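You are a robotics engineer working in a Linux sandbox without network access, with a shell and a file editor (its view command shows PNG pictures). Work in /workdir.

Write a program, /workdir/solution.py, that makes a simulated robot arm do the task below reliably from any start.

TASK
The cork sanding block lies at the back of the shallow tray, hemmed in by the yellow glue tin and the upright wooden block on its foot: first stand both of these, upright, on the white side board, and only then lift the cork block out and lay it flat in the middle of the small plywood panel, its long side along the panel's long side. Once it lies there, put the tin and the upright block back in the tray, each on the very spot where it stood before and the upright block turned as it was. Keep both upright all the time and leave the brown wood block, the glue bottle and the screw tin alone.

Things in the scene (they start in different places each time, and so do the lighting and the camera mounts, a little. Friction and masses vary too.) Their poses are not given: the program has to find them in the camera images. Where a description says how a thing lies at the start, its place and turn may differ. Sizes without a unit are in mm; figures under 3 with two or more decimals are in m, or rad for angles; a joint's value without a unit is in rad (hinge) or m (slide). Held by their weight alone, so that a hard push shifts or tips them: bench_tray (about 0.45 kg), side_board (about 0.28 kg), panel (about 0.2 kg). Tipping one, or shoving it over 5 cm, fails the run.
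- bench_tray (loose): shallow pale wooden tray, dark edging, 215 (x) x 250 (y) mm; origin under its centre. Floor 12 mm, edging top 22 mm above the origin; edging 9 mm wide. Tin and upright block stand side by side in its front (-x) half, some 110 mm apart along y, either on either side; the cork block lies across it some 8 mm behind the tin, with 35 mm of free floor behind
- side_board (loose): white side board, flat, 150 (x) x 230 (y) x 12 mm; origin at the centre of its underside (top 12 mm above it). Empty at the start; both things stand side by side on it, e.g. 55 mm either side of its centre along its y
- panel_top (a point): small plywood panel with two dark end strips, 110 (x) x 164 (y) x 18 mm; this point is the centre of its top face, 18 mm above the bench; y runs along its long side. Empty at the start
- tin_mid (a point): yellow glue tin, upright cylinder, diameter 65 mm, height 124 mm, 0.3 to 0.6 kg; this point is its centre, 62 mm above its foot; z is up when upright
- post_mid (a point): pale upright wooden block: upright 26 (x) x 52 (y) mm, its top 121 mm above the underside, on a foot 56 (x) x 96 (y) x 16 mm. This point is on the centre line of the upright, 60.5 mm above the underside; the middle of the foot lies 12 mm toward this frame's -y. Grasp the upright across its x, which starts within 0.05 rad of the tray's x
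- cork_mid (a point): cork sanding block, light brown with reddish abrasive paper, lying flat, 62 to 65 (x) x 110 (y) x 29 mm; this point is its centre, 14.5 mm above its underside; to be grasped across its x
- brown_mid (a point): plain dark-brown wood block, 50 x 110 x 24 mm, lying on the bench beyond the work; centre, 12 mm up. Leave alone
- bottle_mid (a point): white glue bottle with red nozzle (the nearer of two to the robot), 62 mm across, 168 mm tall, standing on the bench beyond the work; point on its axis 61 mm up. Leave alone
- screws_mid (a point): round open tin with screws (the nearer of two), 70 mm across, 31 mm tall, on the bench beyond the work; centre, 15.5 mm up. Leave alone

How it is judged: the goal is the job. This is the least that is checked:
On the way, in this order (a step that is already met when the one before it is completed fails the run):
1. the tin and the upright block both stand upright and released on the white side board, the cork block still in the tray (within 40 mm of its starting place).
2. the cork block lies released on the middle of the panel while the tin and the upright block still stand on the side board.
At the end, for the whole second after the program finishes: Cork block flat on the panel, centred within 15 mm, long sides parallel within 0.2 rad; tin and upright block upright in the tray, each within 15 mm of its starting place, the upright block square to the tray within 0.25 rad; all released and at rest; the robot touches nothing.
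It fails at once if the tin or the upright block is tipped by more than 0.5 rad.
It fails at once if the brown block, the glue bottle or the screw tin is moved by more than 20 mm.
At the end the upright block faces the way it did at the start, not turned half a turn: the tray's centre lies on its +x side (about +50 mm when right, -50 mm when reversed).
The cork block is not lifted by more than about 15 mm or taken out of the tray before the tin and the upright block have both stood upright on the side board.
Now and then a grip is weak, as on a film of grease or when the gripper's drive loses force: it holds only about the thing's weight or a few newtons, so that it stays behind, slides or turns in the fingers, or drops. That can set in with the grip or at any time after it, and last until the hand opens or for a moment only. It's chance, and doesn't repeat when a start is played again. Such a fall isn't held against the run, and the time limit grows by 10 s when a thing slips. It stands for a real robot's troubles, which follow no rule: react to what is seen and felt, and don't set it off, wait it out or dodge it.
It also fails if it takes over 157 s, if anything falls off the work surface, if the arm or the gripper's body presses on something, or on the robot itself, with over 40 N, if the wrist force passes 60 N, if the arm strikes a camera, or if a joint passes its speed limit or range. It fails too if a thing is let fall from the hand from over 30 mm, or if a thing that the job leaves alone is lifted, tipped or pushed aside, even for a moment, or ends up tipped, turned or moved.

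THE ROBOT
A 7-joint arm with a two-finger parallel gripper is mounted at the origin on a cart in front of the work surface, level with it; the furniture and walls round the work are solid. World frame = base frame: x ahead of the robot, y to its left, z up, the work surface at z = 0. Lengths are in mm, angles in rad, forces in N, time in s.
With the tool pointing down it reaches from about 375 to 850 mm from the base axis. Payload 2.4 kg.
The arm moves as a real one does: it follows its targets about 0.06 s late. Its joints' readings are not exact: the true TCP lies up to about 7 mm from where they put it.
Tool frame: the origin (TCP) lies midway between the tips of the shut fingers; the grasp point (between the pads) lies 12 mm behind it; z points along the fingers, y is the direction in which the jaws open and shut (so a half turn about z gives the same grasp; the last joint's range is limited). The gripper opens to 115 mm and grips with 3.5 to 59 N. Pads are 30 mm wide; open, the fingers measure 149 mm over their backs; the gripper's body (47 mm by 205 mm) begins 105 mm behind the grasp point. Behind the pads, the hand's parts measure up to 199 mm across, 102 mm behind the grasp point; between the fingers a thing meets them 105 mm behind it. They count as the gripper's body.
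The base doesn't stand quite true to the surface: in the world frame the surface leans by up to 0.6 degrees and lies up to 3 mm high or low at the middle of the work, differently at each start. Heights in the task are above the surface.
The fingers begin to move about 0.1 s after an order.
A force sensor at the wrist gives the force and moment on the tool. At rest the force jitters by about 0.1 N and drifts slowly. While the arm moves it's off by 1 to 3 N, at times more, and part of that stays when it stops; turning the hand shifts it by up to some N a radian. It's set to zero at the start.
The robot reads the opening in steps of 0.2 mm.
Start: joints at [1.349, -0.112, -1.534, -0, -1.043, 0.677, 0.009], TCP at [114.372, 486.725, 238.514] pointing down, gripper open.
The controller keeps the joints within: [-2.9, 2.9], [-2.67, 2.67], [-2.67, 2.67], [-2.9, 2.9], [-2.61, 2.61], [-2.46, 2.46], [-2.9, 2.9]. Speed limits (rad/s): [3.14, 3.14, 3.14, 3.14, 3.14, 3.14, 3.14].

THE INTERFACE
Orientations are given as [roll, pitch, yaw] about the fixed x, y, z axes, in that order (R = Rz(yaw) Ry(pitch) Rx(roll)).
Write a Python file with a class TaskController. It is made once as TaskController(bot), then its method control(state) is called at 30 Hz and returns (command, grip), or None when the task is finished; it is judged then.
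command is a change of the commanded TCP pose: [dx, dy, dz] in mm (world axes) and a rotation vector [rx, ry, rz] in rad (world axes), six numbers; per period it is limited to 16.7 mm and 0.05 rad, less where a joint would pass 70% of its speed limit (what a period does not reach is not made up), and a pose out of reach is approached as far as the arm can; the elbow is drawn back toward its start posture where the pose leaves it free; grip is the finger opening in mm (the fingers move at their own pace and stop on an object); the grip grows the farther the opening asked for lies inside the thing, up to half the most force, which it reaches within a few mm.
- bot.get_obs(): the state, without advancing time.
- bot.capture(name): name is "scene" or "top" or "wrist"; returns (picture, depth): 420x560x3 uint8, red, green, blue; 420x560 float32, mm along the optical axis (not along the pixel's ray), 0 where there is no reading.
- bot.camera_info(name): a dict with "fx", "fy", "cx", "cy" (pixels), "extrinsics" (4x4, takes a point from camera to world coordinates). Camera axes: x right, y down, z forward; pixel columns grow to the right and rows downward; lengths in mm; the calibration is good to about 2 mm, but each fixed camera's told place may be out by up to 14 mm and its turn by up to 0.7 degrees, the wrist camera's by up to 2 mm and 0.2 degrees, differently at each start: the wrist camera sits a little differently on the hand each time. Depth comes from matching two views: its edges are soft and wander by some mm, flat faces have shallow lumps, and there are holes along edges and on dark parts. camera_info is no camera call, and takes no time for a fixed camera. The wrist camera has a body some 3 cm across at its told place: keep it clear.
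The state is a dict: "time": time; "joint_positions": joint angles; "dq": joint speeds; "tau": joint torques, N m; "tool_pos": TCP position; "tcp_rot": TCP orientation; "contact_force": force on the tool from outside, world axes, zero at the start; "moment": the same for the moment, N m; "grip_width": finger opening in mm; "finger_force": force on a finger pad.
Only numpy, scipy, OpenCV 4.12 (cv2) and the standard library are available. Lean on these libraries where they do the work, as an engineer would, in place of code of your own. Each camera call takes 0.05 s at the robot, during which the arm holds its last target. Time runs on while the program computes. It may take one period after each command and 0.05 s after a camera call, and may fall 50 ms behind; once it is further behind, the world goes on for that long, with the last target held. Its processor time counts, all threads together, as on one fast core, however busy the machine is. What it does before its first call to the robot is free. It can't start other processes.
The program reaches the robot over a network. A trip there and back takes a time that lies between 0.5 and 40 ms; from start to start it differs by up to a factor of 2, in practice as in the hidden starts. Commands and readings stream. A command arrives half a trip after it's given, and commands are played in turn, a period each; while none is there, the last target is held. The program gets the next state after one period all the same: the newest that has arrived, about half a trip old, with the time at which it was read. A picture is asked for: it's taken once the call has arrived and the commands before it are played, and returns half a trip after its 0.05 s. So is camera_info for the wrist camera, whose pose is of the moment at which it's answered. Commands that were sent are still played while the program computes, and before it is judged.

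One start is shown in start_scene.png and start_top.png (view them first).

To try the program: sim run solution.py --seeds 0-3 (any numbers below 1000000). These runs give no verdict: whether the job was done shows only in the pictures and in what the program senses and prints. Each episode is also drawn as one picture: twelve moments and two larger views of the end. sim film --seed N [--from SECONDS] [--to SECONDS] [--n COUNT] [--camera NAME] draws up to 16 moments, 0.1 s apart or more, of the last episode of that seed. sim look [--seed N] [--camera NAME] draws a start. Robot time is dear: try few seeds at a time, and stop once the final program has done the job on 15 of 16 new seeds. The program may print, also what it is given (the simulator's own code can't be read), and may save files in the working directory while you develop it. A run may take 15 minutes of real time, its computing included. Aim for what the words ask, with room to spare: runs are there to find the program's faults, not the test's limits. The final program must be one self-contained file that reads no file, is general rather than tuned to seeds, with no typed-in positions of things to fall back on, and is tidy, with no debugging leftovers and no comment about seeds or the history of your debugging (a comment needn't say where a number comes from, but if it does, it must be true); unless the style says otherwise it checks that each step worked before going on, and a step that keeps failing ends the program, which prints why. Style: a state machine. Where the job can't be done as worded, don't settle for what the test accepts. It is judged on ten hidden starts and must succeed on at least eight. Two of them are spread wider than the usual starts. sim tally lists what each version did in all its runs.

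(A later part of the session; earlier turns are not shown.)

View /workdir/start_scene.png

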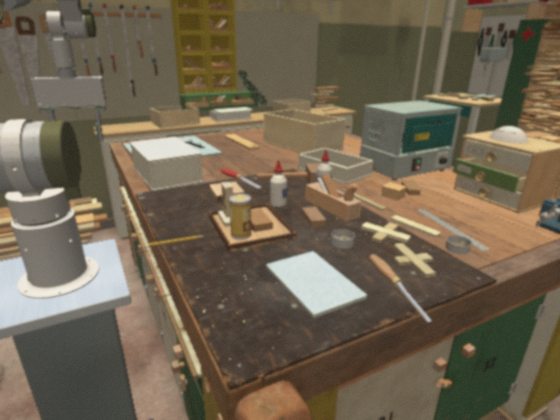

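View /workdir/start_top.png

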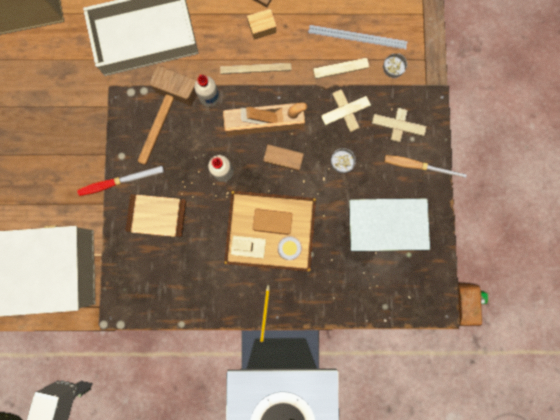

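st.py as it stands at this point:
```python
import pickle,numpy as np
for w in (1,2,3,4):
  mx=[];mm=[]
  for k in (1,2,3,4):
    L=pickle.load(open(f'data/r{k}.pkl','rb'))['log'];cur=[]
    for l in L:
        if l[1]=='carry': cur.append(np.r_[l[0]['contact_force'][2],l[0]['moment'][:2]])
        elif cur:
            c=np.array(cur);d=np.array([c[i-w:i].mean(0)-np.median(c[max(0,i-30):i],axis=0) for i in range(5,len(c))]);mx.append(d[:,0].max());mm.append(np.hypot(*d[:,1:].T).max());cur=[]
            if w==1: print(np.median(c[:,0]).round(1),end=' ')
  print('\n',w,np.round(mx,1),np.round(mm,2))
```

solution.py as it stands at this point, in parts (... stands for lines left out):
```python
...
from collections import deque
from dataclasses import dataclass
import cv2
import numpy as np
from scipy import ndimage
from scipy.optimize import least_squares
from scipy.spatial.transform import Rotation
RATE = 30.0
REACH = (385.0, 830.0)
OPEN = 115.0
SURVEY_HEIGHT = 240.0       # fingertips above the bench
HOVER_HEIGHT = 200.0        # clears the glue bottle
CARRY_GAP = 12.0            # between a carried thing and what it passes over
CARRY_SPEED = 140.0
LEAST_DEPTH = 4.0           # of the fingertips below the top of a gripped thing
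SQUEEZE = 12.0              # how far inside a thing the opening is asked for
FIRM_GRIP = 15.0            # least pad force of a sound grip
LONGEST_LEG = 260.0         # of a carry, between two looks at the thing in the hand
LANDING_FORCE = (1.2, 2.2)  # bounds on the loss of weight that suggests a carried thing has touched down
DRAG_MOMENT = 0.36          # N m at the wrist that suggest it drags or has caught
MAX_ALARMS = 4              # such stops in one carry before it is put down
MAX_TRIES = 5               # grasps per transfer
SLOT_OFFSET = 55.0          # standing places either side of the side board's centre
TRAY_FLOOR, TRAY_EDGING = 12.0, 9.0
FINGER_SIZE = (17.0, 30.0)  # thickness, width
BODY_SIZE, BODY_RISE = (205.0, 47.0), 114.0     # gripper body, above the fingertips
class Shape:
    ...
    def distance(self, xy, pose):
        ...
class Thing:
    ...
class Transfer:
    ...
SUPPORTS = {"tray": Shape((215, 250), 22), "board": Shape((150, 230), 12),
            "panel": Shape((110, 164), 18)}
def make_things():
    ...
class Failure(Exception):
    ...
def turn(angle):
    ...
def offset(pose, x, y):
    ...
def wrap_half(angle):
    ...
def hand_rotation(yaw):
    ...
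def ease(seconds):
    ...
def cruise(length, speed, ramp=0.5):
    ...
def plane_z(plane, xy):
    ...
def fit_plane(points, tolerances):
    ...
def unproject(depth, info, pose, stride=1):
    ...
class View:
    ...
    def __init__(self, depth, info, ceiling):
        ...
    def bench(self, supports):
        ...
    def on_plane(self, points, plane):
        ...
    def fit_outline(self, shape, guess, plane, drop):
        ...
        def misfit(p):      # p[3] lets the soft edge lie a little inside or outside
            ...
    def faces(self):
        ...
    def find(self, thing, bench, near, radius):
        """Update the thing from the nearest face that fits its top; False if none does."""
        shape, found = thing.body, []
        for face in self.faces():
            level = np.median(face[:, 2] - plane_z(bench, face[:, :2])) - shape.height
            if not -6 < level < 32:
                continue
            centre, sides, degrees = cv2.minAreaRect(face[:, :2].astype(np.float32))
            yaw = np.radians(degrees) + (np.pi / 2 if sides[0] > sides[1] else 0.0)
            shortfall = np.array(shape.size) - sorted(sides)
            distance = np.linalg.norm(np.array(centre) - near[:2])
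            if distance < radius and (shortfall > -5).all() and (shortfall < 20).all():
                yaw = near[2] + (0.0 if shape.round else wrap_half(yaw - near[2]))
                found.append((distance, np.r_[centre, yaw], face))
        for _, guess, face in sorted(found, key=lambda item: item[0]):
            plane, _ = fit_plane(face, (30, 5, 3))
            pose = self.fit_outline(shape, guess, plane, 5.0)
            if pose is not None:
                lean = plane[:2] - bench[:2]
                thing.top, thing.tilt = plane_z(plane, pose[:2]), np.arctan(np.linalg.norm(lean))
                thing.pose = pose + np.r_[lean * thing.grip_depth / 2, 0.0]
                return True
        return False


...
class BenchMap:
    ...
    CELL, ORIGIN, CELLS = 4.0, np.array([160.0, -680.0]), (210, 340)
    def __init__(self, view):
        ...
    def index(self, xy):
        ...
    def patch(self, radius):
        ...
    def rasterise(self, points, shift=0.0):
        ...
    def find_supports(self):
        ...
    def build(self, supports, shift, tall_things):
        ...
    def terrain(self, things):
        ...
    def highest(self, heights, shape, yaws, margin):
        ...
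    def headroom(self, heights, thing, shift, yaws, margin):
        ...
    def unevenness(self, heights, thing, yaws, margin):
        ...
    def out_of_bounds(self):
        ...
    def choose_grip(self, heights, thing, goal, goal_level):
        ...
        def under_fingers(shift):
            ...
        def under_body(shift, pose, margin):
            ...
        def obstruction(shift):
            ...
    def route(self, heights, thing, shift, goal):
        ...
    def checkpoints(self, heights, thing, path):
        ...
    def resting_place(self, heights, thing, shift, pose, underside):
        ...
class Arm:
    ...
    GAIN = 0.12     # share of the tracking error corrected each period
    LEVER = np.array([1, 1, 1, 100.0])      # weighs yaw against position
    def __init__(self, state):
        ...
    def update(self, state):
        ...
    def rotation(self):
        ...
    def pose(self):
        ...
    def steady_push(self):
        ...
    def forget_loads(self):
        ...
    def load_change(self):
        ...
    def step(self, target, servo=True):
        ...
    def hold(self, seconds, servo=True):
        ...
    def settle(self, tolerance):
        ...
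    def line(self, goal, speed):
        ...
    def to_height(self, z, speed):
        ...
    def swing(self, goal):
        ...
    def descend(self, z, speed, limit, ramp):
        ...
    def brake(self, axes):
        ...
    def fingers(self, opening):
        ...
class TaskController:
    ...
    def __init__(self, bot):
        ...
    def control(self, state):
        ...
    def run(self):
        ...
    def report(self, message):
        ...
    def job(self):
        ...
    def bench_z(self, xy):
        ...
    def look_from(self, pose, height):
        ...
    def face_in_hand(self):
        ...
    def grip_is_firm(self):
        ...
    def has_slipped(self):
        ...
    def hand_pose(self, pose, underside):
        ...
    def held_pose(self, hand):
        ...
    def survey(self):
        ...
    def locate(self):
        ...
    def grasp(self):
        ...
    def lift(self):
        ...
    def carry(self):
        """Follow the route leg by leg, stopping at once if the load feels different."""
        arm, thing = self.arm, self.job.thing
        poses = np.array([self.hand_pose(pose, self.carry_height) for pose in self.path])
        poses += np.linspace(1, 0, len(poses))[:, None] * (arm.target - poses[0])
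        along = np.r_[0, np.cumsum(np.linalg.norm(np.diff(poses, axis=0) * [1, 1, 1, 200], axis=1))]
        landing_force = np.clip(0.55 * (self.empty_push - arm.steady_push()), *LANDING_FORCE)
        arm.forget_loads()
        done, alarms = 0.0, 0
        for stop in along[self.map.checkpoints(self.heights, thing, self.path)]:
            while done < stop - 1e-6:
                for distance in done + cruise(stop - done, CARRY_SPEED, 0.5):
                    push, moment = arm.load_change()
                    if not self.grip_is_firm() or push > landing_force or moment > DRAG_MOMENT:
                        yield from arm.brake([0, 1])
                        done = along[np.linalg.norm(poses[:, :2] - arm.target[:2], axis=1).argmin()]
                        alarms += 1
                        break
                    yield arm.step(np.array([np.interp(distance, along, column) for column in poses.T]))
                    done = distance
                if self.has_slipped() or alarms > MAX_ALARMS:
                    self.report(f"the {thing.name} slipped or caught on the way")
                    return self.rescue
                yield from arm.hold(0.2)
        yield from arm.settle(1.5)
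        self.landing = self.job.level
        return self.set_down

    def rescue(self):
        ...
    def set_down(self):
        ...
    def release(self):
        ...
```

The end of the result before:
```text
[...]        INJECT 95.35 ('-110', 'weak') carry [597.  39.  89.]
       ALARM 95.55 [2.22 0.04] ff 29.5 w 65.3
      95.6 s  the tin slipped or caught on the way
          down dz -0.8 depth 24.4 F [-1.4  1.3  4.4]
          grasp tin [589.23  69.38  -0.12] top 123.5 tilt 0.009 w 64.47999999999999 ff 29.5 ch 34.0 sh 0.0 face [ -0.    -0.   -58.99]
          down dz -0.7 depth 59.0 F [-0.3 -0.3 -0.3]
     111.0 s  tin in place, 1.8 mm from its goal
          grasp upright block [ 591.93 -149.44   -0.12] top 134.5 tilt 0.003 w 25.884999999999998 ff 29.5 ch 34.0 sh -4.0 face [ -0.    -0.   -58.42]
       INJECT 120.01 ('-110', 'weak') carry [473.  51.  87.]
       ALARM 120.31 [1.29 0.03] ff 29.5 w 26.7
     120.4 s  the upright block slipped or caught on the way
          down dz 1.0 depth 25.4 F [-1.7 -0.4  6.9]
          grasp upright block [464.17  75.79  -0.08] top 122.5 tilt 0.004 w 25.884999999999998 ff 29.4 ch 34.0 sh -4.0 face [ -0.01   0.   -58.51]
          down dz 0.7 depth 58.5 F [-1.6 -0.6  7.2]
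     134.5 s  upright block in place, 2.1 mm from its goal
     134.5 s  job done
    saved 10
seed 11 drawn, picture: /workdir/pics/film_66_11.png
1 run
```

```bash
cd /workdir; sim film --seed 6 --from 14.9 --to 17.9 --n 16 --camera wrist; python3 - <<'E'
import pickle,numpy as np
np.set_printoptions(suppress=True)
d=pickle.load(open('data/r9.pkl','rb'))
print(d['faces'],d['ev'])
for l in d['log']:
    s=l[0]
    if 14.9<s['time']<17: print(round(s['time'],2),l[1],s['tool_pos'].round(),round(s['grip_width'],1),round(s['finger_force'],1),s['contact_force'].round(1))
E
```

```text
picture: /workdir/pics/part_1_6.png
[(13.1583, array([ -0.00764431,  -0.0152015 , -58.20847908])), (14.1583, array([ -0.00142718,  -0.01410052, -58.19710892])), (15.2917, array([ 1.25515465,  0.18289821, -1.75514586])), (15.95, None)] [(0.0, 'survey'), (8.5167, 'locate'), (9.6167, 'grasp'), (13.1583, 'lift'), (14.1583, 'carry'), (15.2917, 'rescue'), (15.95, 'set_down'), (16.2083, 'release'), (17.6083, 'locate')]
14.93 carry [561. 131.  96.] 64.6 29.5 [-1.4 -0.1 -4.4]
14.96 carry [560. 136.  96.] 64.6 29.5 [-1.4 -0.3 -4.5]
14.99 carry [559. 140.  97.] 64.6 29.5 [-0.9 -0.2 -3.6]
15.03 carry [558. 145.  97.] 64.6 29.5 [-1.7 -0.3 -3.1]
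15.06 carry [557. 149.  97.] 64.6 29.5 [-0.7 -0.5 -3.7]
15.09 carry [556. 154.  97.] 64.6 29.5 [-0.6 -0.3 -3.8]
15.12 carry [554. 158.  96.] 64.9 29.5 [-0.1  0.7 -4.4]
15.16 carry [553. 162.  97.] 65.3 29.5 [-1.   0.5 -1.1]
15.19 carry [552. 167.  97.] 65.3 29.5 [-0.1  0.3 -1.9]
15.22 carry [551. 172.  98.] 65.4 29.5 [ 0.4  1.  -0.3]
15.26 carry [551. 176.  98.] 65.4 29.5 [ 0.4  1.  -1.3]
15.29 rescue [549. 180.  98.] 65.4 29.5 [-2.1  2.1 -0.2]
15.38 rescue [551. 175.  98.] 65.1 29.5 [-0.5 -0.8 -0.2]
15.42 rescue [551. 173.  98.] 64.8 29.5 [ 0.6 -2.4 -0.4]
15.45 rescue [551. 174.  98.] 64.6 29.5 [-1.2  0.2 -0.8]
15.48 rescue [551. 174.  98.] 64.5 29.5 [-1.6  0.9 -0.6]
15.52 rescue [551. 173.  97.] 64.5 29.5 [-1.  -0.3 -0.1]
15.55 rescue [551. 173.  97.] 64.5 29.5 [-0.7 -0.7 -0.7]
15.58 rescue [552. 173.  97.] 64.5 29.5 [-0.8 -0.6 -0.6]
15.62 rescue [552. 174.  97.] 64.5 29.5 [-0.3 -1.1 -0.5]
15.65 rescue [552. 176.  97.] 64.5 29.5 [-0.6 -0.2 -0.2]
15.68 rescue [551. 179.  96.] 64.5 29.5 [-0.2 -0.2 -0.5]
15.72 rescue [551. 182.  96.] 64.5 29.5 [-1.1  0.6 -0.5]
15.75 rescue [552. 185.  96.] 64.5 29.5 [-0.4  0.1 -0.5]
15.78 rescue [552. 187.  96.] 64.5 29.5 [-0.6  0.1 -0.6]
15.82 rescue [552. 189.  97.] 64.5 29.5 [-0.4  0.6 -0.5]
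15.85 rescue [552. 190.  97.] 64.5 29.5 [-0.4  0.3 -0.6]
15.88 rescue [552. 190.  97.] 64.5 29.5 [-0.4  0.3 -0.4]
15.92 rescue [552. 191.  97.] 64.5 29.5 [-0.6 -0.  -0.3]
15.95 set_down [552. 191.  97.] 64.5 29.5 [-0.6 -0.2 -0.3]
16.04 set_down [552. 191.  97.] 64.5 29.5 [-0.9 -0.2 -0.4]
16.07 set_down [552. 191.  97.] 64.5 29.5 [-0.9  0.  -0.2]
16.11 set_down [552. 191.  97.] 64.5 29.5 [-0.7  0.1 -0. ]
16.14 set_down [552. 191.  97.] 64.5 29.5 [-0.6 -0.1 -0.2]
16.18 set_down [552. 191.  97.] 64.5 29.5 [-0.8 -0.1 -0.2]
16.21 release [552. 191.  97.] 64.5 29.5 [-0.7 -0.2 -0.3]
16.24 release [552. 191.  97.] 64.5 0.0 [-1.  -0.3 -0.3]
16.27 release [552. 191.  97.] 64.5 0.0 [-0.6 -0.2 -0.5]
16.31 release [552. 191.  97.] 64.5 0.0 [-0.8 -0.1 -0.3]
16.34 release [552. 191.  97.] 65.3 0.0 [-0.8 -0.3 -0.3]
16.38 release [552. 191.  97.] 67.9 0.0 [-0.8 -0.1 -0.3]
16.41 release [552. 191.  97.] 71.1 0.0 [-0.8 -0.1 -0.4]
16.44 release [552. 191.  97.] 74.9 0.0 [-0.8 -0.1 -0.3]
16.48 release [552. 191.  97.] 78.9 0.0 [-0.7 -0.1 -0.3]
16.51 release [552. 191.  97.] 82.9 0.0 [-0.6 -0.1 -0.3]
16.54 release [552. 191.  97.] 87.0 0.0 [-0.6 -0.2 -0.3]
16.57 release [552. 191.  97.] 91.1 0.0 [-0.5  0.  -0.4]
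16.61 release [552. 191.  97.] 95.2 0.0 [-0.6 -0.3 -0.6]
16.64 release [552. 191.  97.] 97.7 0.0 [-0.6 -0.1 -0.5]
16.68 release [552. 191.  97.] 98.7 0.0 [-0.6 -0.  -0.4]
16.71 release [552. 191.  97.] 99.4 0.0 [-0.2 -0.3 -0.4]
16.74 release [552. 191.  97.] 99.7 0.0 [-0.4 -0.4 -0.3]
16.77 release [552. 192.  97.] 99.8 0.0 [-0.4 -0.4 -0.5]
16.81 release [552. 192.  97.] 100.0 0.0 [-0.5 -0.2 -0.7]
16.84 release [551. 192.  97.] 100.0 0.0 [-0.6 -0.1 -0.7]
16.88 release [551. 192.  97.] 100.0 0.0 [-0.8  0.5 -1. ]
16.91 release [551. 192.  98.] 100.0 0.0 [-0.9  0.2 -1.3]
16.94 release [551. 192. 101.] 100.0 0.0 [-0.6 -0.  -1. ]
16.98 release [551. 192. 104.] 100.0 0.0 [-1.1 -0.5 -1.3]
```

View /workdir/pics/part_1_6.png

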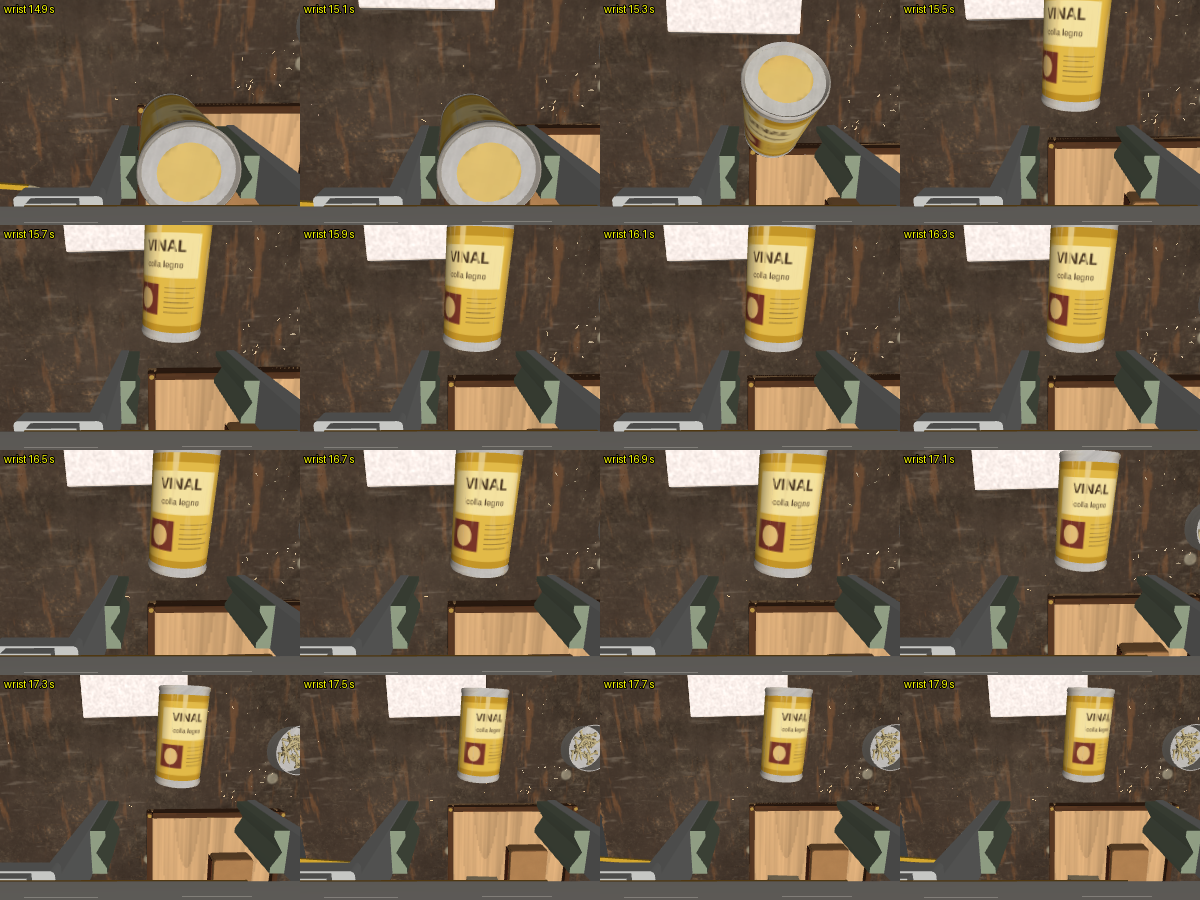

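```bash
cd /workdir; cat > off5.py <<'E'
import pickle,numpy as np,collections
src=open('solution.py').read()
src=src.replace("        sound = ","        LAST[:]=[np.mean(np.abs(misfit(fit)) < 3),fit[3],len(xy)]\n        sound = ")
src=src.replace("found.append((distance, np.r_[centre, yaw], face))","found.append((distance, np.r_[centre, yaw], face)); SF[id(face)]=(shortfall,level)")
src=src.replace("            if pose is not None:\n                lean","            OUT[thing.name].append(np.r_[SF[id(face)][0],SF[id(face)][1],LAST,pose is not None]); continue\n            if pose is not None:\n                lean")
LAST=[];SF={};OUT=collections.defaultdict(list);exec(src)
np.set_printoptions(suppress=True,precision=2,linewidth=200,threshold=100000)
for k in (5,6,7,8,10):
    d=pickle.load(open(f'data/r{k}.pkl','rb'));T=np.array([l[0]['time'] for l in d['log']])
    for t,n,cur,dep,ci in d['caps']:
        if n!='wrist':continue
        st=d['log'][abs(T-t).argmin()][0];v=View(dep,ci,st['tool_pos'][2]-12)
        b=np.array([0,0,st['tool_pos'][2]-(240 if cur=='survey' else 200)])
        for th in make_things(): v.find(th,b,np.r_[st['tool_pos'][:2],0],130)
for n,a in OUT.items():
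    a=np.array(a);print(n,len(a));print(a[np.argsort(a[:,0]+a[:,1])][np.r_[0:3,-14:0]]);print(a[a[:,-1]==1].min(0),a[a[:,-1]==1].max(0))
E
python3 off5.py
```

```text
tin 33
[[  5.66   4.39  11.58   1.    -0.49 311.     1.  ]
 [  5.57   4.51  10.57   1.    -0.44 314.     1.  ]
 [  6.17   4.13  11.03   1.    -0.49 314.     1.  ]
 [  6.27   5.37  12.22   1.    -0.73 310.     1.  ]
 [  6.79   5.03  10.81   1.    -0.71 308.     1.  ]
 [  6.2    5.65  10.14   1.    -0.77 346.     1.  ]
 [  6.42   5.59   7.09   1.    -0.68 261.     1.  ]
 [  6.13   6.03   9.23   1.    -0.89 285.     1.  ]
 [  6.37   5.87  11.31   1.    -0.76 353.     1.  ]
 [  6.47   5.77  12.61   1.    -0.83 298.     1.  ]
 [  7.72   4.73  11.86   1.    -0.65 308.     1.  ]
 [  7.67   4.81  13.42   1.    -0.61 274.     1.  ]
 [  7.39   6.41   4.29   1.    -0.83 246.     1.  ]
 [  7.62   6.55  -1.77   1.    -1.09 276.     1.  ]
 [  9.77   4.54  12.93   1.    -0.48 276.     1.  ]
 [  8.13   6.44   3.79   1.    -0.95 283.     1.  ]
 [  8.25   7.16   6.15   1.    -1.26 279.     1.  ]]
[  5.57   3.92  -1.77   1.    -1.26 246.     1.  ] [  9.77   7.16  13.42   1.    -0.44 353.     1.  ]
upright block 31
[[  8.11  -0.6   13.92   0.78  -0.07  98.     1.  ]
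 [  3.54   4.83  11.76   1.    -0.6  243.     1.  ]
 [  3.99   4.55  13.36   1.    -0.54 248.     1.  ]
 [  4.95   5.02  12.58   1.    -0.72 240.     1.  ]
 [  5.12   4.87  14.34   1.    -0.56 242.     1.  ]
 [  4.57   5.43  16.19   1.    -0.73 247.     1.  ]
 [  4.71   5.31  13.53   1.    -0.65 252.     1.  ]
 [  9.34   1.22  13.49   0.82  -0.54  99.     1.  ]
 [  5.52   5.19   1.91   1.    -0.76 232.     1.  ]
 [  5.22   5.61   2.23   1.    -0.7  223.     1.  ]
 [  6.41   4.92   5.17   1.    -0.74 200.     1.  ]
 [  6.16   5.67   1.5    1.    -0.68 193.     1.  ]
 [  5.45   6.45   9.01   1.    -1.05 239.     1.  ]
 [  6.4    5.6    9.03   1.    -0.9  204.     1.  ]
 [  5.66   6.79   6.17   1.    -1.23 216.     1.  ]
 [  5.32  18.89  13.97   1.    -1.11 137.     1.  ]
 [  4.93  19.81  14.44   1.    -1.18 135.     1.  ]]
[ 3.54 -0.6   1.5   0.78 -1.23 98.    1.  ] [  9.34  19.81  16.19   1.    -0.07 252.     1.  ]
cork block 34
[[  7.95   6.38  14.4    1.    -1.98 413.     1.  ]
 [  7.02   7.36  18.08   1.    -1.79 398.     1.  ]
 [  7.24   7.17  12.38   1.    -1.98 396.     1.  ]
 [  7.67   8.42  12.5    1.    -2.04 368.     1.  ]
 [  7.99   8.18  11.94   1.    -1.86 397.     1.  ]
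 [  7.02   9.27  13.8    1.    -2.12 344.     1.  ]
 [  8.61   7.81  12.62   1.    -1.82 375.     1.  ]
 [  7.34   9.22   0.56   1.    -2.01 318.     1.  ]
 [  8.46   8.1   12.28   1.    -1.94 400.     1.  ]
 [  8.9    8.81   5.48   1.    -2.14 342.     1.  ]
 [ 14.29  19.29   2.49   0.94  -5.15 209.     0.  ]
 [ 14.41  19.49   2.16   0.93  -5.07 212.     0.  ]
 [ 14.21  19.7    0.06   0.94  -5.03 207.     0.  ]
 [ 14.94  19.41  -0.35   0.93  -4.9  209.     0.  ]
 [ 15.15  19.83   1.63   0.94  -5.21 209.     0.  ]
 [ 15.1   19.98   0.02   0.95  -5.1  208.     0.  ]
 [ 16.32  19.68   0.2    0.95  -5.54 204.     0.  ]]
[  6.84   6.38   0.56   0.95  -2.14 311.     1.  ] [  8.9    9.27  18.93   1.    -1.54 427.     1.  ]
```

```bash
cd /workdir; python3 - <<'E'
s=open('solution.py').read()
def rep(a,b):
    global s
    assert s.count(a)==1,a
    s=s.replace(a,b)
rep('''            shortfall = np.array(shape.size) - sorted(sides)
            distance = np.linalg.norm(np.array(centre) - near[:2])
            if distance < radius and (shortfall > -5).all() and (shortfall < 20).all():
                yaw = near[2] + (0.0 if shape.round else wrap_half(yaw - near[2]))
                found.append((distance, np.r_[centre, yaw], face))
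        for _, guess, face in sorted(found, key=lambda item: item[0]):
            plane, _ = fit_plane(face, (30, 5, 3))
''','''            shortfall = np.array(shape.size) - sorted(sides)
            distance = np.linalg.norm(np.array(centre) - near[:2])
            if distance > radius or shortfall.min() < -5:
                continue
            # A face looks smaller than it is: its edges are soft, and it may lean.
            plane, _ = fit_plane(face, (30, 5, 3))
            if shortfall.max() < 13 + shape.size[1] * (plane[:2] @ plane[:2]) / 2:
                yaw = near[2] + (0.0 if shape.round else wrap_half(yaw - near[2]))
                found.append((distance, np.r_[centre, yaw], plane))
        for _, guess, plane in sorted(found, key=lambda item: item[0]):
''')
open('solution.py','w').write(s)
E
sed -n '1,50p;395,700p' solution.py; awk 'length>110' solution.py
```

```text
"""Free the cork block from the tray, lay it on the panel and restore the tray.

The top camera finds tray, side board and panel roughly and maps the clutter; the
wrist camera measures whatever is gripped or stood on. The job is five transfers,
each run through the same states:

    SURVEY -> LOCATE -> GRASP -> LIFT -> CARRY -> SET_DOWN -> RELEASE -> LOCATE ...
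                                   \\-------\\-> RESCUE -/

LOCATE both aims a grasp and checks its outcome: a transfer is over only when the
thing is seen at its goal. Things are carried low and watched in the hand; one that
slips is put down on level ground and gripped anew.

Units are mm, rad, N and s. A planar pose is [x, y, yaw], a hand pose [x, y, z, yaw],
where yaw is the direction in which the jaws close.
"""
from collections import deque
from dataclasses import dataclass

import cv2
import numpy as np
from scipy import ndimage
from scipy.optimize import least_squares
from scipy.spatial.transform import Rotation

RATE = 30.0
REACH = (385.0, 830.0)
OPEN = 115.0
SURVEY_HEIGHT = 240.0       # fingertips above the bench
HOVER_HEIGHT = 200.0        # clears the glue bottle
CARRY_GAP = 12.0            # between a carried thing and what it passes over
CARRY_SPEED = 140.0
LEAST_DEPTH = 4.0           # of the fingertips below the top of a gripped thing
SQUEEZE = 12.0              # how far inside a thing the opening is asked for
FIRM_GRIP = 15.0            # least pad force of a sound grip
LONGEST_LEG = 260.0         # of a carry, between two looks at the thing in the hand
LANDING_FORCE = (1.2, 2.2)  # bounds on the loss of weight that suggests a carried thing has touched down
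DRAG_MOMENT = 0.36          # N m at the wrist that suggest it drags or has caught
MAX_ALARMS = 4              # such stops in one carry before it is put down
MAX_TRIES = 5               # grasps per transfer
SLOT_OFFSET = 55.0          # standing places either side of the side board's centre
TRAY_FLOOR, TRAY_EDGING = 12.0, 9.0
FINGER_SIZE = (17.0, 30.0)  # thickness, width
BODY_SIZE, BODY_RISE = (205.0, 47.0), 114.0     # gripper body, above the fingertips


@dataclass(frozen=True)
class Shape:
    """A box or, if round, a cylinder, standing on the bench."""
    size: tuple
        needed = np.array([self.headroom(heights, thing, shift, [yaw], 2)[self.index(curves[best])]
                           for yaw in yaws])
        needed = needed[np.round(turned * (len(yaws) - 1)).astype(int), np.arange(len(u))]
        return np.c_[curves[best], start[2] + turned * (goal[2] - start[2])], needed.max() + CARRY_GAP

    def checkpoints(self, heights, thing, path):
        """Indices along a path at which to stop and look: before the ground rises, and at the end."""
        ground = self.highest(heights, thing.foot, [path[0, 2], path[-1, 2]], 16)[self.index(path[:, :2])]
        along = np.r_[0, np.cumsum(np.linalg.norm(np.diff(path[:, :2], axis=0), axis=1))]
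        stops = [0]
        for i in range(1, len(path) - 1):
            leg = along[i] - along[stops[-1]]
            rises = ground[i + 1] > ground[i] + 5
            if (rises and leg > 60) or (leg > LONGEST_LEG and along[-1] - along[i] > 120):
                stops.append(i)
        return stops[1:] + [len(path) - 1]

    def resting_place(self, heights, thing, shift, pose, underside):
        """The nearest level place the thing can reach without rising, and that place's level."""
        needed = self.headroom(heights, thing, shift, [pose[2]], 0)
        ground = self.highest(heights, thing.foot, [pose[2]], 4)
        level = ((self.unevenness(heights, thing, [pose[2]], 4) < 1) & ~self.out_of_bounds()
                 & (self.headroom(heights, thing, shift, [pose[2]], 4) <= ground)
                 & (ground < SUPPORTS["tray"].height))
        here = self.index(pose[:2])
        places = self.xy[level & (np.linalg.norm(self.xy - pose[:2], axis=-1) < 150)]
        lines = pose[:2] + np.linspace(0, 1, 30)[:, None, None] * (places - pose[:2])
        passable = np.minimum.accumulate(np.maximum(needed[self.index(lines)], underside - 2))
        places = places[(needed[self.index(lines)] <= passable).all(0)]
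        if level[here] or not len(places):
            return pose, needed[here]
        tight = self.unevenness(heights, thing, [pose[2]], 12)[self.index(places)] >= 1
        place = places[(np.linalg.norm(places - pose[:2], axis=1) + 25 * tight).argmin()]
        return np.r_[place, pose[2]], ground[self.index(place)]


# ------------------------------------------------------------------------ the arm

class Arm:
    """Motions as generators that yield one (command, grip) a period."""
    GAIN = 0.12     # share of the tracking error corrected each period
    LEVER = np.array([1, 1, 1, 100.0])      # weighs yaw against position

    def __init__(self, state):
        self.state = state
        self.grip = OPEN
        self.target = self.pose()
        self.recent = deque([self.target] * 2, maxlen=7)
        self.loads = deque(maxlen=30)       # upward force and the two tipping moments

    def update(self, state):
        self.state = state
        self.loads.append(np.r_[state["contact_force"][2], state["moment"][:2]])

    def rotation(self):
        return Rotation.from_euler("xyz", self.state["tcp_rot"])

    def pose(self):
        jaws = -self.rotation().as_matrix()[:, 1]
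        return np.r_[self.state["tool_pos"], np.arctan2(jaws[1], jaws[0])]

    def steady_push(self):
        return np.median(np.array(self.loads)[-8:, 0])

    def forget_loads(self):
        """Take the latest readings as the normal load."""
        self.loads = deque(list(self.loads)[-6:], maxlen=self.loads.maxlen)

    def load_change(self):
        """Sudden rise of the upward force, and size of the change in tipping moment."""
        loads = np.array(self.loads)
        change = loads[-3:].mean(0) - np.median(loads, axis=0)
        return change[0], np.hypot(*change[1:])

    def step(self, target, servo=True):
        """Command the next pose. The arm lags, so its error is taken from the recent path."""
        change = target - self.target
        command = np.r_[change[:3], 0.0, 0.0, change[3]]
        if servo:
            pose = self.pose()
            trail = ndimage.zoom(np.array(self.recent), (8, 1), order=1, mode="nearest")
            due = trail[np.linalg.norm((trail - pose) * self.LEVER, axis=1).argmin()]
            twist = (hand_rotation(due[3]) * self.rotation().inv()).as_rotvec()
            command += self.GAIN * np.r_[due[:3] - pose[:3], twist]
        self.target = target
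        self.recent.append(target)
        return command, self.grip

    def hold(self, seconds, servo=True):
        for _ in range(round(seconds * RATE)):
            yield self.step(self.target, servo)

    def settle(self, tolerance):
        yield from self.hold(0.3)
        for _ in range(round(RATE)):
            if np.linalg.norm((self.pose() - self.target) * self.LEVER) < tolerance:
                return
            yield self.step(self.target)
        if np.linalg.norm((self.pose() - self.target) * self.LEVER) > 8.0:
            raise Failure(f"the arm does not reach {np.round(self.target, 2)}")

    def line(self, goal, speed):
        start = self.target
        span = np.linalg.norm((goal - start) * self.LEVER)
        for share in ease(max(span / speed, 0.25) + 0.25):
            yield self.step(start + share * (goal - start))

    def to_height(self, z, speed):
        yield from self.line(np.r_[self.target[:2], z, self.target[3]], speed)

    def swing(self, goal):
        """Travel round the base rather than across it, and settle."""
        start, end = (np.r_[np.hypot(*p[:2]), np.arctan2(p[1], p[0]), p[2:]] for p in (self.target, goal))
        span = np.linalg.norm((end - start) * [1, max(start[0], end[0]), 1, 400])
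        for distance in cruise(span, 360.0, 0.6):
            radius, bearing, z, yaw = start + distance / max(span, 1e-9) * (end - start)
            yield self.step(np.r_[radius * turn(bearing)[:, 0], z, yaw])
        yield from self.settle(4.0)

    def descend(self, z, speed, limit, ramp):
        """Go straight down to z; True if a push of `limit` from below stops it first."""
        start, unloaded = self.target, self.steady_push()
        for distance in cruise(max(start[2] - z, 0.0), speed, ramp):
            if self.loads[-1][0] - unloaded > limit:
                yield from self.brake([2])
                return True
            yield self.step(start - [0, 0, distance, 0], servo=speed > 50)
        return False

    def brake(self, axes):
        """Stop, and take back the lead that the target has over the arm along the axes."""
        start, goal = self.target, self.target.copy()
        goal[axes] = self.pose()[axes]
        for share in (0.5, 1.0):
            yield self.step(start + share * (goal - start), servo=False)
        self.recent.extend([goal] * self.recent.maxlen)

    def fingers(self, opening):
        """Move the fingers until they are there or have stopped on something."""
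        self.grip = opening
        widths = deque(maxlen=5)
        yield from self.hold(0.2, servo=False)
        for _ in range(round(2.5 * RATE)):
            widths.append(self.state["grip_width"])
            if abs(widths[-1] - opening) < 1.5 or (len(widths) == widths.maxlen and np.ptp(widths) < 0.3):
                return
            yield self.step(self.target, servo=False)


# ---------------------------------------------------------------- the state machine

class TaskController:
    """Each state is a generator of commands that returns the state to follow it."""

    def __init__(self, bot):
        self.bot = bot
        self.things = self.tin, self.post, self.cork = make_things()
        self.arm = self.map = self.bench = None
        self.lens = self.mount = None       # wrist camera: intrinsics, pose in the tool frame
        self.transfers = deque()
        self.heights = self.shift = self.path = self.carry_height = None
        self.held_width = self.held_face = None
        self.depth = None                   # of the fingertips below the held thing's top
        self.lean = 0.0                     # of the held thing about the jaws' axis
        self.empty_push = 0.0               # upward force reading with nothing in the hand
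        self.landing = 0.0                  # level at which it is to be set down
        self.machine = self.run()

    def control(self, state):
        if self.arm is None:
            self.arm = Arm(state)
        self.arm.update(state)
        return next(self.machine, None)

    def run(self):
        state = self.survey
        try:
            while state:
                state = yield from state()
            self.report("job done")
        except Failure as failure:
            self.report(f"giving up in {state.__name__}: {failure}")

    def report(self, message):
        print(f"{self.arm.state['time']:6.1f} s  {message}")

    # -- sensing

    @property
    def job(self):
        return self.transfers[0]

    def bench_z(self, xy):
        return 0.0 if self.bench is None else plane_z(self.bench, xy[:2])

    def look_from(self, pose, height):
        """Move above a planar pose and take a picture with the wrist camera."""
        radius = np.hypot(*pose[:2])
        xy = pose[:2] * np.clip(radius, *REACH) / radius
        yield from self.arm.swing(np.r_[xy, self.bench_z(xy) + height, pose[2]])
        _, depth = self.bot.capture("wrist")
        self.lens = self.bot.camera_info("wrist")
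        tool = np.eye(4)
        tool[:3, :3], tool[:3, 3] = self.arm.rotation().as_matrix(), self.arm.state["tool_pos"]
        if self.mount is None:
            self.mount = np.linalg.inv(tool) @ self.lens["extrinsics"]
        return View(depth, self.lens, ceiling=tool[2, 3] - 12)

    def face_in_hand(self):
        """Top face of the held thing as a plane in the tool frame, or None."""
        _, depth = self.bot.capture("wrist")
        points = unproject(depth, self.lens, self.mount, stride=4).reshape(-1, 3)
        thing = self.job.thing
        between = ((np.abs(points[:, 0]) < 18) & (np.abs(points[:, 1]) < thing.body.size[0] / 2 - 5)
                   & (points[:, 2] > -thing.grip_depth - 20) & (points[:, 2] < 0))
        return fit_plane(points[between], (12, 4))[0] if between.sum() > 40 else None

    def grip_is_firm(self):
        state = self.arm.state
        return state["finger_force"] > FIRM_GRIP and abs(state["grip_width"] - self.held_width) < 3

    def has_slipped(self):
        """Look at and feel the held thing; its depth becomes None if it has left the hand."""
        face = self.face_in_hand()
        if face is None:
            self.depth = 0.0 if abs(self.arm.state["grip_width"] - self.held_width) < 3 else None
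            return True
        self.depth, self.lean = -face[2], face[0]
        moved = np.abs(face - self.held_face)
        return moved[2] > 3 or moved[0] > 0.08 or not self.grip_is_firm()

    def hand_pose(self, pose, underside):
        """The hand pose that puts the held thing at a planar pose and a height."""
        thing = self.job.thing
        x, y, yaw = offset(pose, 0.0, self.shift)
        droop = abs(self.lean) * thing.foot.size[1] / 2
        tips = underside + droop + thing.body.height - self.depth
        return np.array([x, y, self.bench_z(pose) + tips, yaw])

    def held_pose(self, hand):
        return offset(hand[[0, 1, 3]], 0.0, -self.shift)

    # -- states

    def survey(self):
        """Measure supports and things, map the bench and plan the transfers."""
        _, depth = self.bot.capture("top")
        self.map = BenchMap(View(depth, self.bot.camera_info("top"), ceiling=200))
        rough, supports, bench_points = self.map.find_supports(), {}, []
        for name in sorted(rough, key=lambda name: (name == "tray", -rough[name][1])):
            shape = SUPPORTS[name]
            for x, y in ((-25, -5), (-25, 25), (0, -30), (-50, 0)):
                view = yield from self.look_from(offset(rough[name], x, y), SURVEY_HEIGHT)
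                bench, points = view.bench(rough)
                pose = view.fit_outline(shape, rough[name], bench + [0, 0, shape.height], shape.height / 2)
                if pose is not None and name == "tray":
                    for thing in self.things:
                        view.find(thing, bench, pose, 125)
                if pose is not None and (name != "tray" or all(t.top is not None for t in self.things)):
                    break
            else:
                raise Failure(f"cannot make out the {name} or what belongs on it")
            supports[name] = pose
            bench_points.append(points)
        self.bench, _ = fit_plane(np.vstack(bench_points), (50, 10, 6))
        shift = np.mean([supports[name][:2] - rough[name][:2] for name in rough], axis=0)
        self.map.build(supports, shift, (self.tin, self.post))

        # The thing nearer the board leaves first, stands farthest away and returns last.
        tray, board, panel = (supports[name] for name in ("tray", "board", "panel"))
        side = np.sign(board[1] - tray[1]) or 1.0
        first, second = sorted((self.tin, self.post), key=lambda thing: -side * thing.pose[1])
        for thing, y in ((first, side * SLOT_OFFSET), (second, -side * SLOT_OFFSET)):
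            slot = offset(board, 0.0, y - thing.foot.shift)
            self.transfers.append(Transfer(thing, slot, SUPPORTS["board"].height, 12.0))
        self.transfers.append(Transfer(self.cork, panel, SUPPORTS["panel"].height, 6.0))
        for thing in (second, first):
            self.transfers.append(Transfer(thing, thing.pose.copy(), TRAY_FLOOR, 6.0))
        yield from self.arm.to_height(self.bench_z(tray) + HOVER_HEIGHT, 150.0)
        return self.locate

    def locate(self):
        """Look at the thing: either it is at its goal, or it is to be gripped."""
        job, thing = self.job, self.job.thing
        last = thing.pose
        for x, y in ((0, 0), (0, -45), (0, 50), (60, -20), (-60, -20)):
            view = yield from self.look_from(offset(last, x, y), HOVER_HEIGHT)
            if view.find(thing, self.bench, last, 130):
                break
        else:
            raise Failure(f"the {thing.name} is lost or has fallen over")
        miss = np.linalg.norm(thing.pose[:2] - job.goal[:2])
        level = thing.top - thing.body.height - self.bench_z(thing.pose)
        square = thing.body.round or abs(wrap_half(thing.pose[2] - job.goal[2])) < 0.1
        if miss < job.tolerance and square and thing.tilt < 0.08 and abs(level - job.level) < 6:
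            self.report(f"{thing.name} in place, {miss:.1f} mm from its goal")
            self.transfers.popleft()
            return self.locate if self.transfers else None
        if job.tries == MAX_TRIES:
            raise Failure(f"the {thing.name} is not at its goal after {MAX_TRIES} tries")
        job.tries += 1
        return self.grasp

    def grasp(self):
        job, thing, arm = self.job, self.job.thing, self.arm
        self.heights = self.map.terrain(other for other in self.things if other is not thing)
            return heights[Shape(BODY_SIZE, 0, shift=shift).distance(self.xy, pose) < margin].max() - BODY_RISE
```

```bash
cd /workdir; python3 - <<'E'
s=open('solution.py').read()
def rep(a,b):
    global s
    assert s.count(a)==1,a
    s=s.replace(a,b)
rep('''SET_DOWN -> RELEASE -> LOCATE ...
                                   \\\\-------\\\\-> RESCUE -/
''','''SET_DOWN -> RELEASE -> LOCATE ...

    poor grip:      GRASP -> RELEASE
    stays behind:   LIFT -> SET_DOWN
    slips:          CARRY -> RESCUE -> SET_DOWN
''')
rep('''            return heights[Shape(BODY_SIZE, 0, shift=shift).distance(self.xy, pose) < margin].max() - BODY_RISE
''','''            covered = Shape(BODY_SIZE, 0, shift=shift).distance(self.xy, pose) < margin
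            return heights[covered].max() - BODY_RISE
''')
rep("(1.2, 2.2)","(1.1, 2.2)")
rep("MAX_ALARMS = 4 ","MAX_ALARMS = 6 ")
rep('''                    push, moment = arm.load_change()
''','''                    # Each false alarm shows a noisier sensor, and makes the next less likely.
                    push, moment = np.array(arm.load_change()) / (1 + 0.12 * alarms)
''')
open('solution.py','w').write(s)
E
sed -n '/def grasp/,$p' solution.py; sim run solution.py --seeds 200-207
```

```text
    def grasp(self):
        job, thing, arm = self.job, self.job.thing, self.arm
        self.heights = self.map.terrain(other for other in self.things if other is not thing)
        self.shift, floor = self.map.choose_grip(self.heights, thing, job.goal, job.level)
        self.path, self.carry_height = self.map.route(self.heights, thing, self.shift, job.goal)
        tips = max(thing.top - thing.grip_depth, self.bench_z(thing.pose) + floor)
        if tips > thing.top - LEAST_DEPTH:
            raise Failure(f"there is no room to grip the {thing.name}")
        x, y, yaw = offset(thing.pose, 0.0, self.shift)
        arm.grip = thing.opening
        yield from arm.line(np.array([x, y, thing.top + 20 + 60 * thing.tilt, yaw]), 150.0)
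        yield from arm.settle(1.5)
        self.empty_push = arm.steady_push()
        if (yield from arm.descend(tips, 75.0, 6.0, 0.4)):
            self.report(f"the fingers met something on the way to the {thing.name}")
            return self.release
        yield from arm.hold(0.2)
        yield from arm.fingers(thing.body.size[0] - SQUEEZE)
        yield from arm.hold(0.1, servo=False)
        self.held_width, self.held_face = arm.state["grip_width"], self.face_in_hand()
        if self.held_face is None or not self.grip_is_firm():
            self.report(f"no firm grip on the {thing.name}")
            return self.release
        self.depth = -self.held_face[2]
        self.lean = self.held_face[0] if abs(self.held_face[0]) > 0.05 else 0.0
        self.shift -= self.lean * (thing.body.height - thing.grip_depth / 2)
        return self.lift

    def lift(self):
        arm = self.arm
        z = self.hand_pose(self.path[0], self.carry_height)[2]
        yield from arm.to_height(max(z, arm.target[2] + 5), 60.0)
        yield from arm.hold(0.25)
        if self.has_slipped():
            self.report(f"the {self.job.thing.name} slipped on lifting")
            self.landing = self.job.thing.top - self.job.thing.body.height - self.bench_z(self.path[0])
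            return self.set_down
        return self.carry

    def carry(self):
        """Follow the route leg by leg, stopping at once if the load feels different."""
        arm, thing = self.arm, self.job.thing
        poses = np.array([self.hand_pose(pose, self.carry_height) for pose in self.path])
        poses += np.linspace(1, 0, len(poses))[:, None] * (arm.target - poses[0])
        along = np.r_[0, np.cumsum(np.linalg.norm(np.diff(poses, axis=0) * [1, 1, 1, 200], axis=1))]
        landing_force = np.clip(0.55 * (self.empty_push - arm.steady_push()), *LANDING_FORCE)
        arm.forget_loads()
        done, alarms = 0.0, 0
        for stop in along[self.map.checkpoints(self.heights, thing, self.path)]:
            while done < stop - 1e-6:
                for distance in done + cruise(stop - done, CARRY_SPEED, 0.5):
                    # Each false alarm shows a noisier sensor, and makes the next less likely.
                    push, moment = np.array(arm.load_change()) / (1 + 0.12 * alarms)
                    if not self.grip_is_firm() or push > landing_force or moment > DRAG_MOMENT:
                        yield from arm.brake([0, 1])
                        done = along[np.linalg.norm(poses[:, :2] - arm.target[:2], axis=1).argmin()]
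                        alarms += 1
                        break
                    yield arm.step(np.array([np.interp(distance, along, column) for column in poses.T]))
                    done = distance
                if self.has_slipped() or alarms > MAX_ALARMS:
                    self.report(f"the {thing.name} slipped or caught on the way")
                    return self.rescue
                yield from arm.hold(0.2)
        yield from arm.settle(1.5)
        self.landing = self.job.level
        return self.set_down

    def rescue(self):
        """Bring a slipping thing over the nearest level ground."""
        arm, thing = self.arm, self.job.thing
        if self.depth is None:
            return self.release
        here = self.held_pose(arm.target)
        underside = arm.target[2] - self.hand_pose(here, 0.0)[2]
        place, self.landing = self.map.resting_place(self.heights, thing, self.shift, here, underside)
        if place is not here:
            yield from arm.line(self.hand_pose(place, underside), 100.0)
        yield from arm.hold(0.1)
        return self.set_down

    def set_down(self):
        """Lower the thing until it is felt to stand."""
        arm = self.arm
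        self.has_slipped()
        if self.depth is None:
            return self.release
        z = self.hand_pose(self.held_pose(arm.target), self.landing)[2]
        if arm.target[2] > z + 8:
            if (yield from arm.descend(z + 6, 60.0, 9.0, 0.3)):
                return self.release
            yield from arm.hold(0.2)
        yield from arm.descend(z - 4, 12.0, 2.5, 0.2)
        return self.release

    def release(self):
        arm, thing = self.arm, self.job.thing
        thing.pose = self.held_pose(arm.pose())
        yield from arm.fingers(thing.opening)
        if arm.state["grip_width"] < thing.opening - 8:
            raise Failure("the fingers do not open")
        yield from arm.to_height(self.bench_z(thing.pose) + HOVER_HEIGHT, 150.0)
        arm.grip = OPEN
        return self.locate
seed 200: ran (96.52 s, 2.52 s of it while the program computed)
  peaks (forces smoothed over 0.04 s; joint_speed as a share of its limit): {'wrist_N': 7.36, 'joint_speed': 0.22}
  printed:
      23.4 s  upright block in place, 1.7 mm from its goal
      37.5 s  tin in place, 2.6 mm from its goal
      45.0 s  the cork block slipped or caught on the way
      65.5 s  cork block in place, 2.2 mm from its goal
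      80.3 s  tin in place, 2.8 mm from its goal
      95.1 s  upright block in place, 2.2 mm from its goal
      95.1 s  job done
seed 201: ran (84.0 s, 2.13 s of it while the program computed)
  peaks (forces smoothed over 0.04 s; joint_speed as a share of its limit): {'wrist_N': 5.21, 'joint_speed': 0.24}
  printed:
      20.4 s  tin in place, 2.2 mm from its goal
      34.6 s  upright block in place, 1.5 mm from its goal
      53.2 s  cork block in place, 1.3 mm from its goal
      67.8 s  upright block in place, 1.5 mm from its goal
      82.6 s  tin in place, 1.5 mm from its goal
      82.6 s  job done
seed 202: ran (95.18 s, 2.17 s of it while the program computed)
  peaks (forces smoothed over 0.04 s; joint_speed as a share of its limit): {'wrist_N': 6.84, 'joint_speed': 0.26}
  printed:
      22.7 s  tin in place, 1.4 mm from its goal
      40.8 s  upright block in place, 1.7 mm from its goal
      61.4 s  cork block in place, 1.1 mm from its goal
      77.5 s  upright block in place, 2.8 mm from its goal
      93.8 s  tin in place, 2.4 mm from its goal
      93.8 s  job done
seed 203: ran (96.05 s, 2.12 s of it while the program computed)
  peaks (forces smoothed over 0.04 s; joint_speed as a share of its limit): {'wrist_N': 8.23, 'joint_speed': 0.22}
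  printed:
      25.1 s  upright block in place, 1.6 mm from its goal
      42.5 s  tin in place, 2.4 mm from its goal
      61.1 s  cork block in place, 2.5 mm from its goal
      77.1 s  tin in place, 1.4 mm from its goal
      94.6 s  upright block in place, 2.6 mm from its goal
      94.6 s  job done
seed 204: ran (115.67 s, 2.52 s of it while the program computed)
  peaks (forces smoothed over 0.04 s; joint_speed as a share of its limit): {'wrist_N': 5.76, 'joint_speed': 0.23}
  printed:
      26.4 s  tin in place, 1.0 mm from its goal
      48.8 s  upright block in place, 1.4 mm from its goal
      55.6 s  no firm grip on the cork block
      72.4 s  cork block in place, 0.9 mm from its goal
      93.1 s  upright block in place, 2.0 mm from its goal
     114.2 s  tin in place, 1.7 mm from its goal
     114.2 s  job done
seed 205: ran (84.43 s, 2.03 s of it while the program computed)
  peaks (forces smoothed over 0.04 s; joint_speed as a share of its limit): {'wrist_N': 6.51, 'joint_speed': 0.26}
  printed:
      21.9 s  upright block in place, 2.5 mm from its goal
      36.4 s  tin in place, 2.5 mm from its goal
      50.1 s  cork block in place, 2.8 mm from its goal
      66.9 s  tin in place, 2.2 mm from its goal
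      83.0 s  upright block in place, 3.5 mm from its goal
      83.0 s  job done
seed 206: ran (97.56 s, 2.21 s of it while the program computed)
  peaks (forces smoothed over 0.04 s; joint_speed as a share of its limit): {'wrist_N': 5.89, 'joint_speed': 0.26}
  printed:
      24.3 s  upright block in place, 0.9 mm from its goal
      44.6 s  tin in place, 2.2 mm from its goal
      59.4 s  cork block in place, 2.4 mm from its goal
      76.8 s  tin in place, 1.4 mm from its goal
      96.1 s  upright block in place, 3.3 mm from its goal
      96.1 s  job done
seed 207: ran (85.93 s, 2.13 s of it while the program computed)
  peaks (forces smoothed over 0.04 s; joint_speed as a share of its limit): {'wrist_N': 7.35, 'joint_speed': 0.27}
  printed:
      22.4 s  upright block in place, 1.5 mm from its goal
      37.8 s  tin in place, 1.8 mm from its goal
      53.8 s  cork block in place, 2.3 mm from its goal
      69.4 s  tin in place, 1.6 mm from its goal
      84.5 s  upright block in place, 1.6 mm from its goal
      84.5 s  job done
seed 200 drawn, picture: /workdir/pics/film_74_200.png
seed 201 drawn, picture: /workdir/pics/film_74_201.png
seed 202 drawn, picture: /workdir/pics/film_74_202.png
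seed 203 drawn, picture: /workdir/pics/film_74_203.png
seed 204 drawn, picture: /workdir/pics/film_74_204.png
seed 205 drawn, picture: /workdir/pics/film_74_205.png
seed 206 drawn, picture: /workdir/pics/film_74_206.png
seed 207 drawn, picture: /workdir/pics/film_74_207.png
8 run
```

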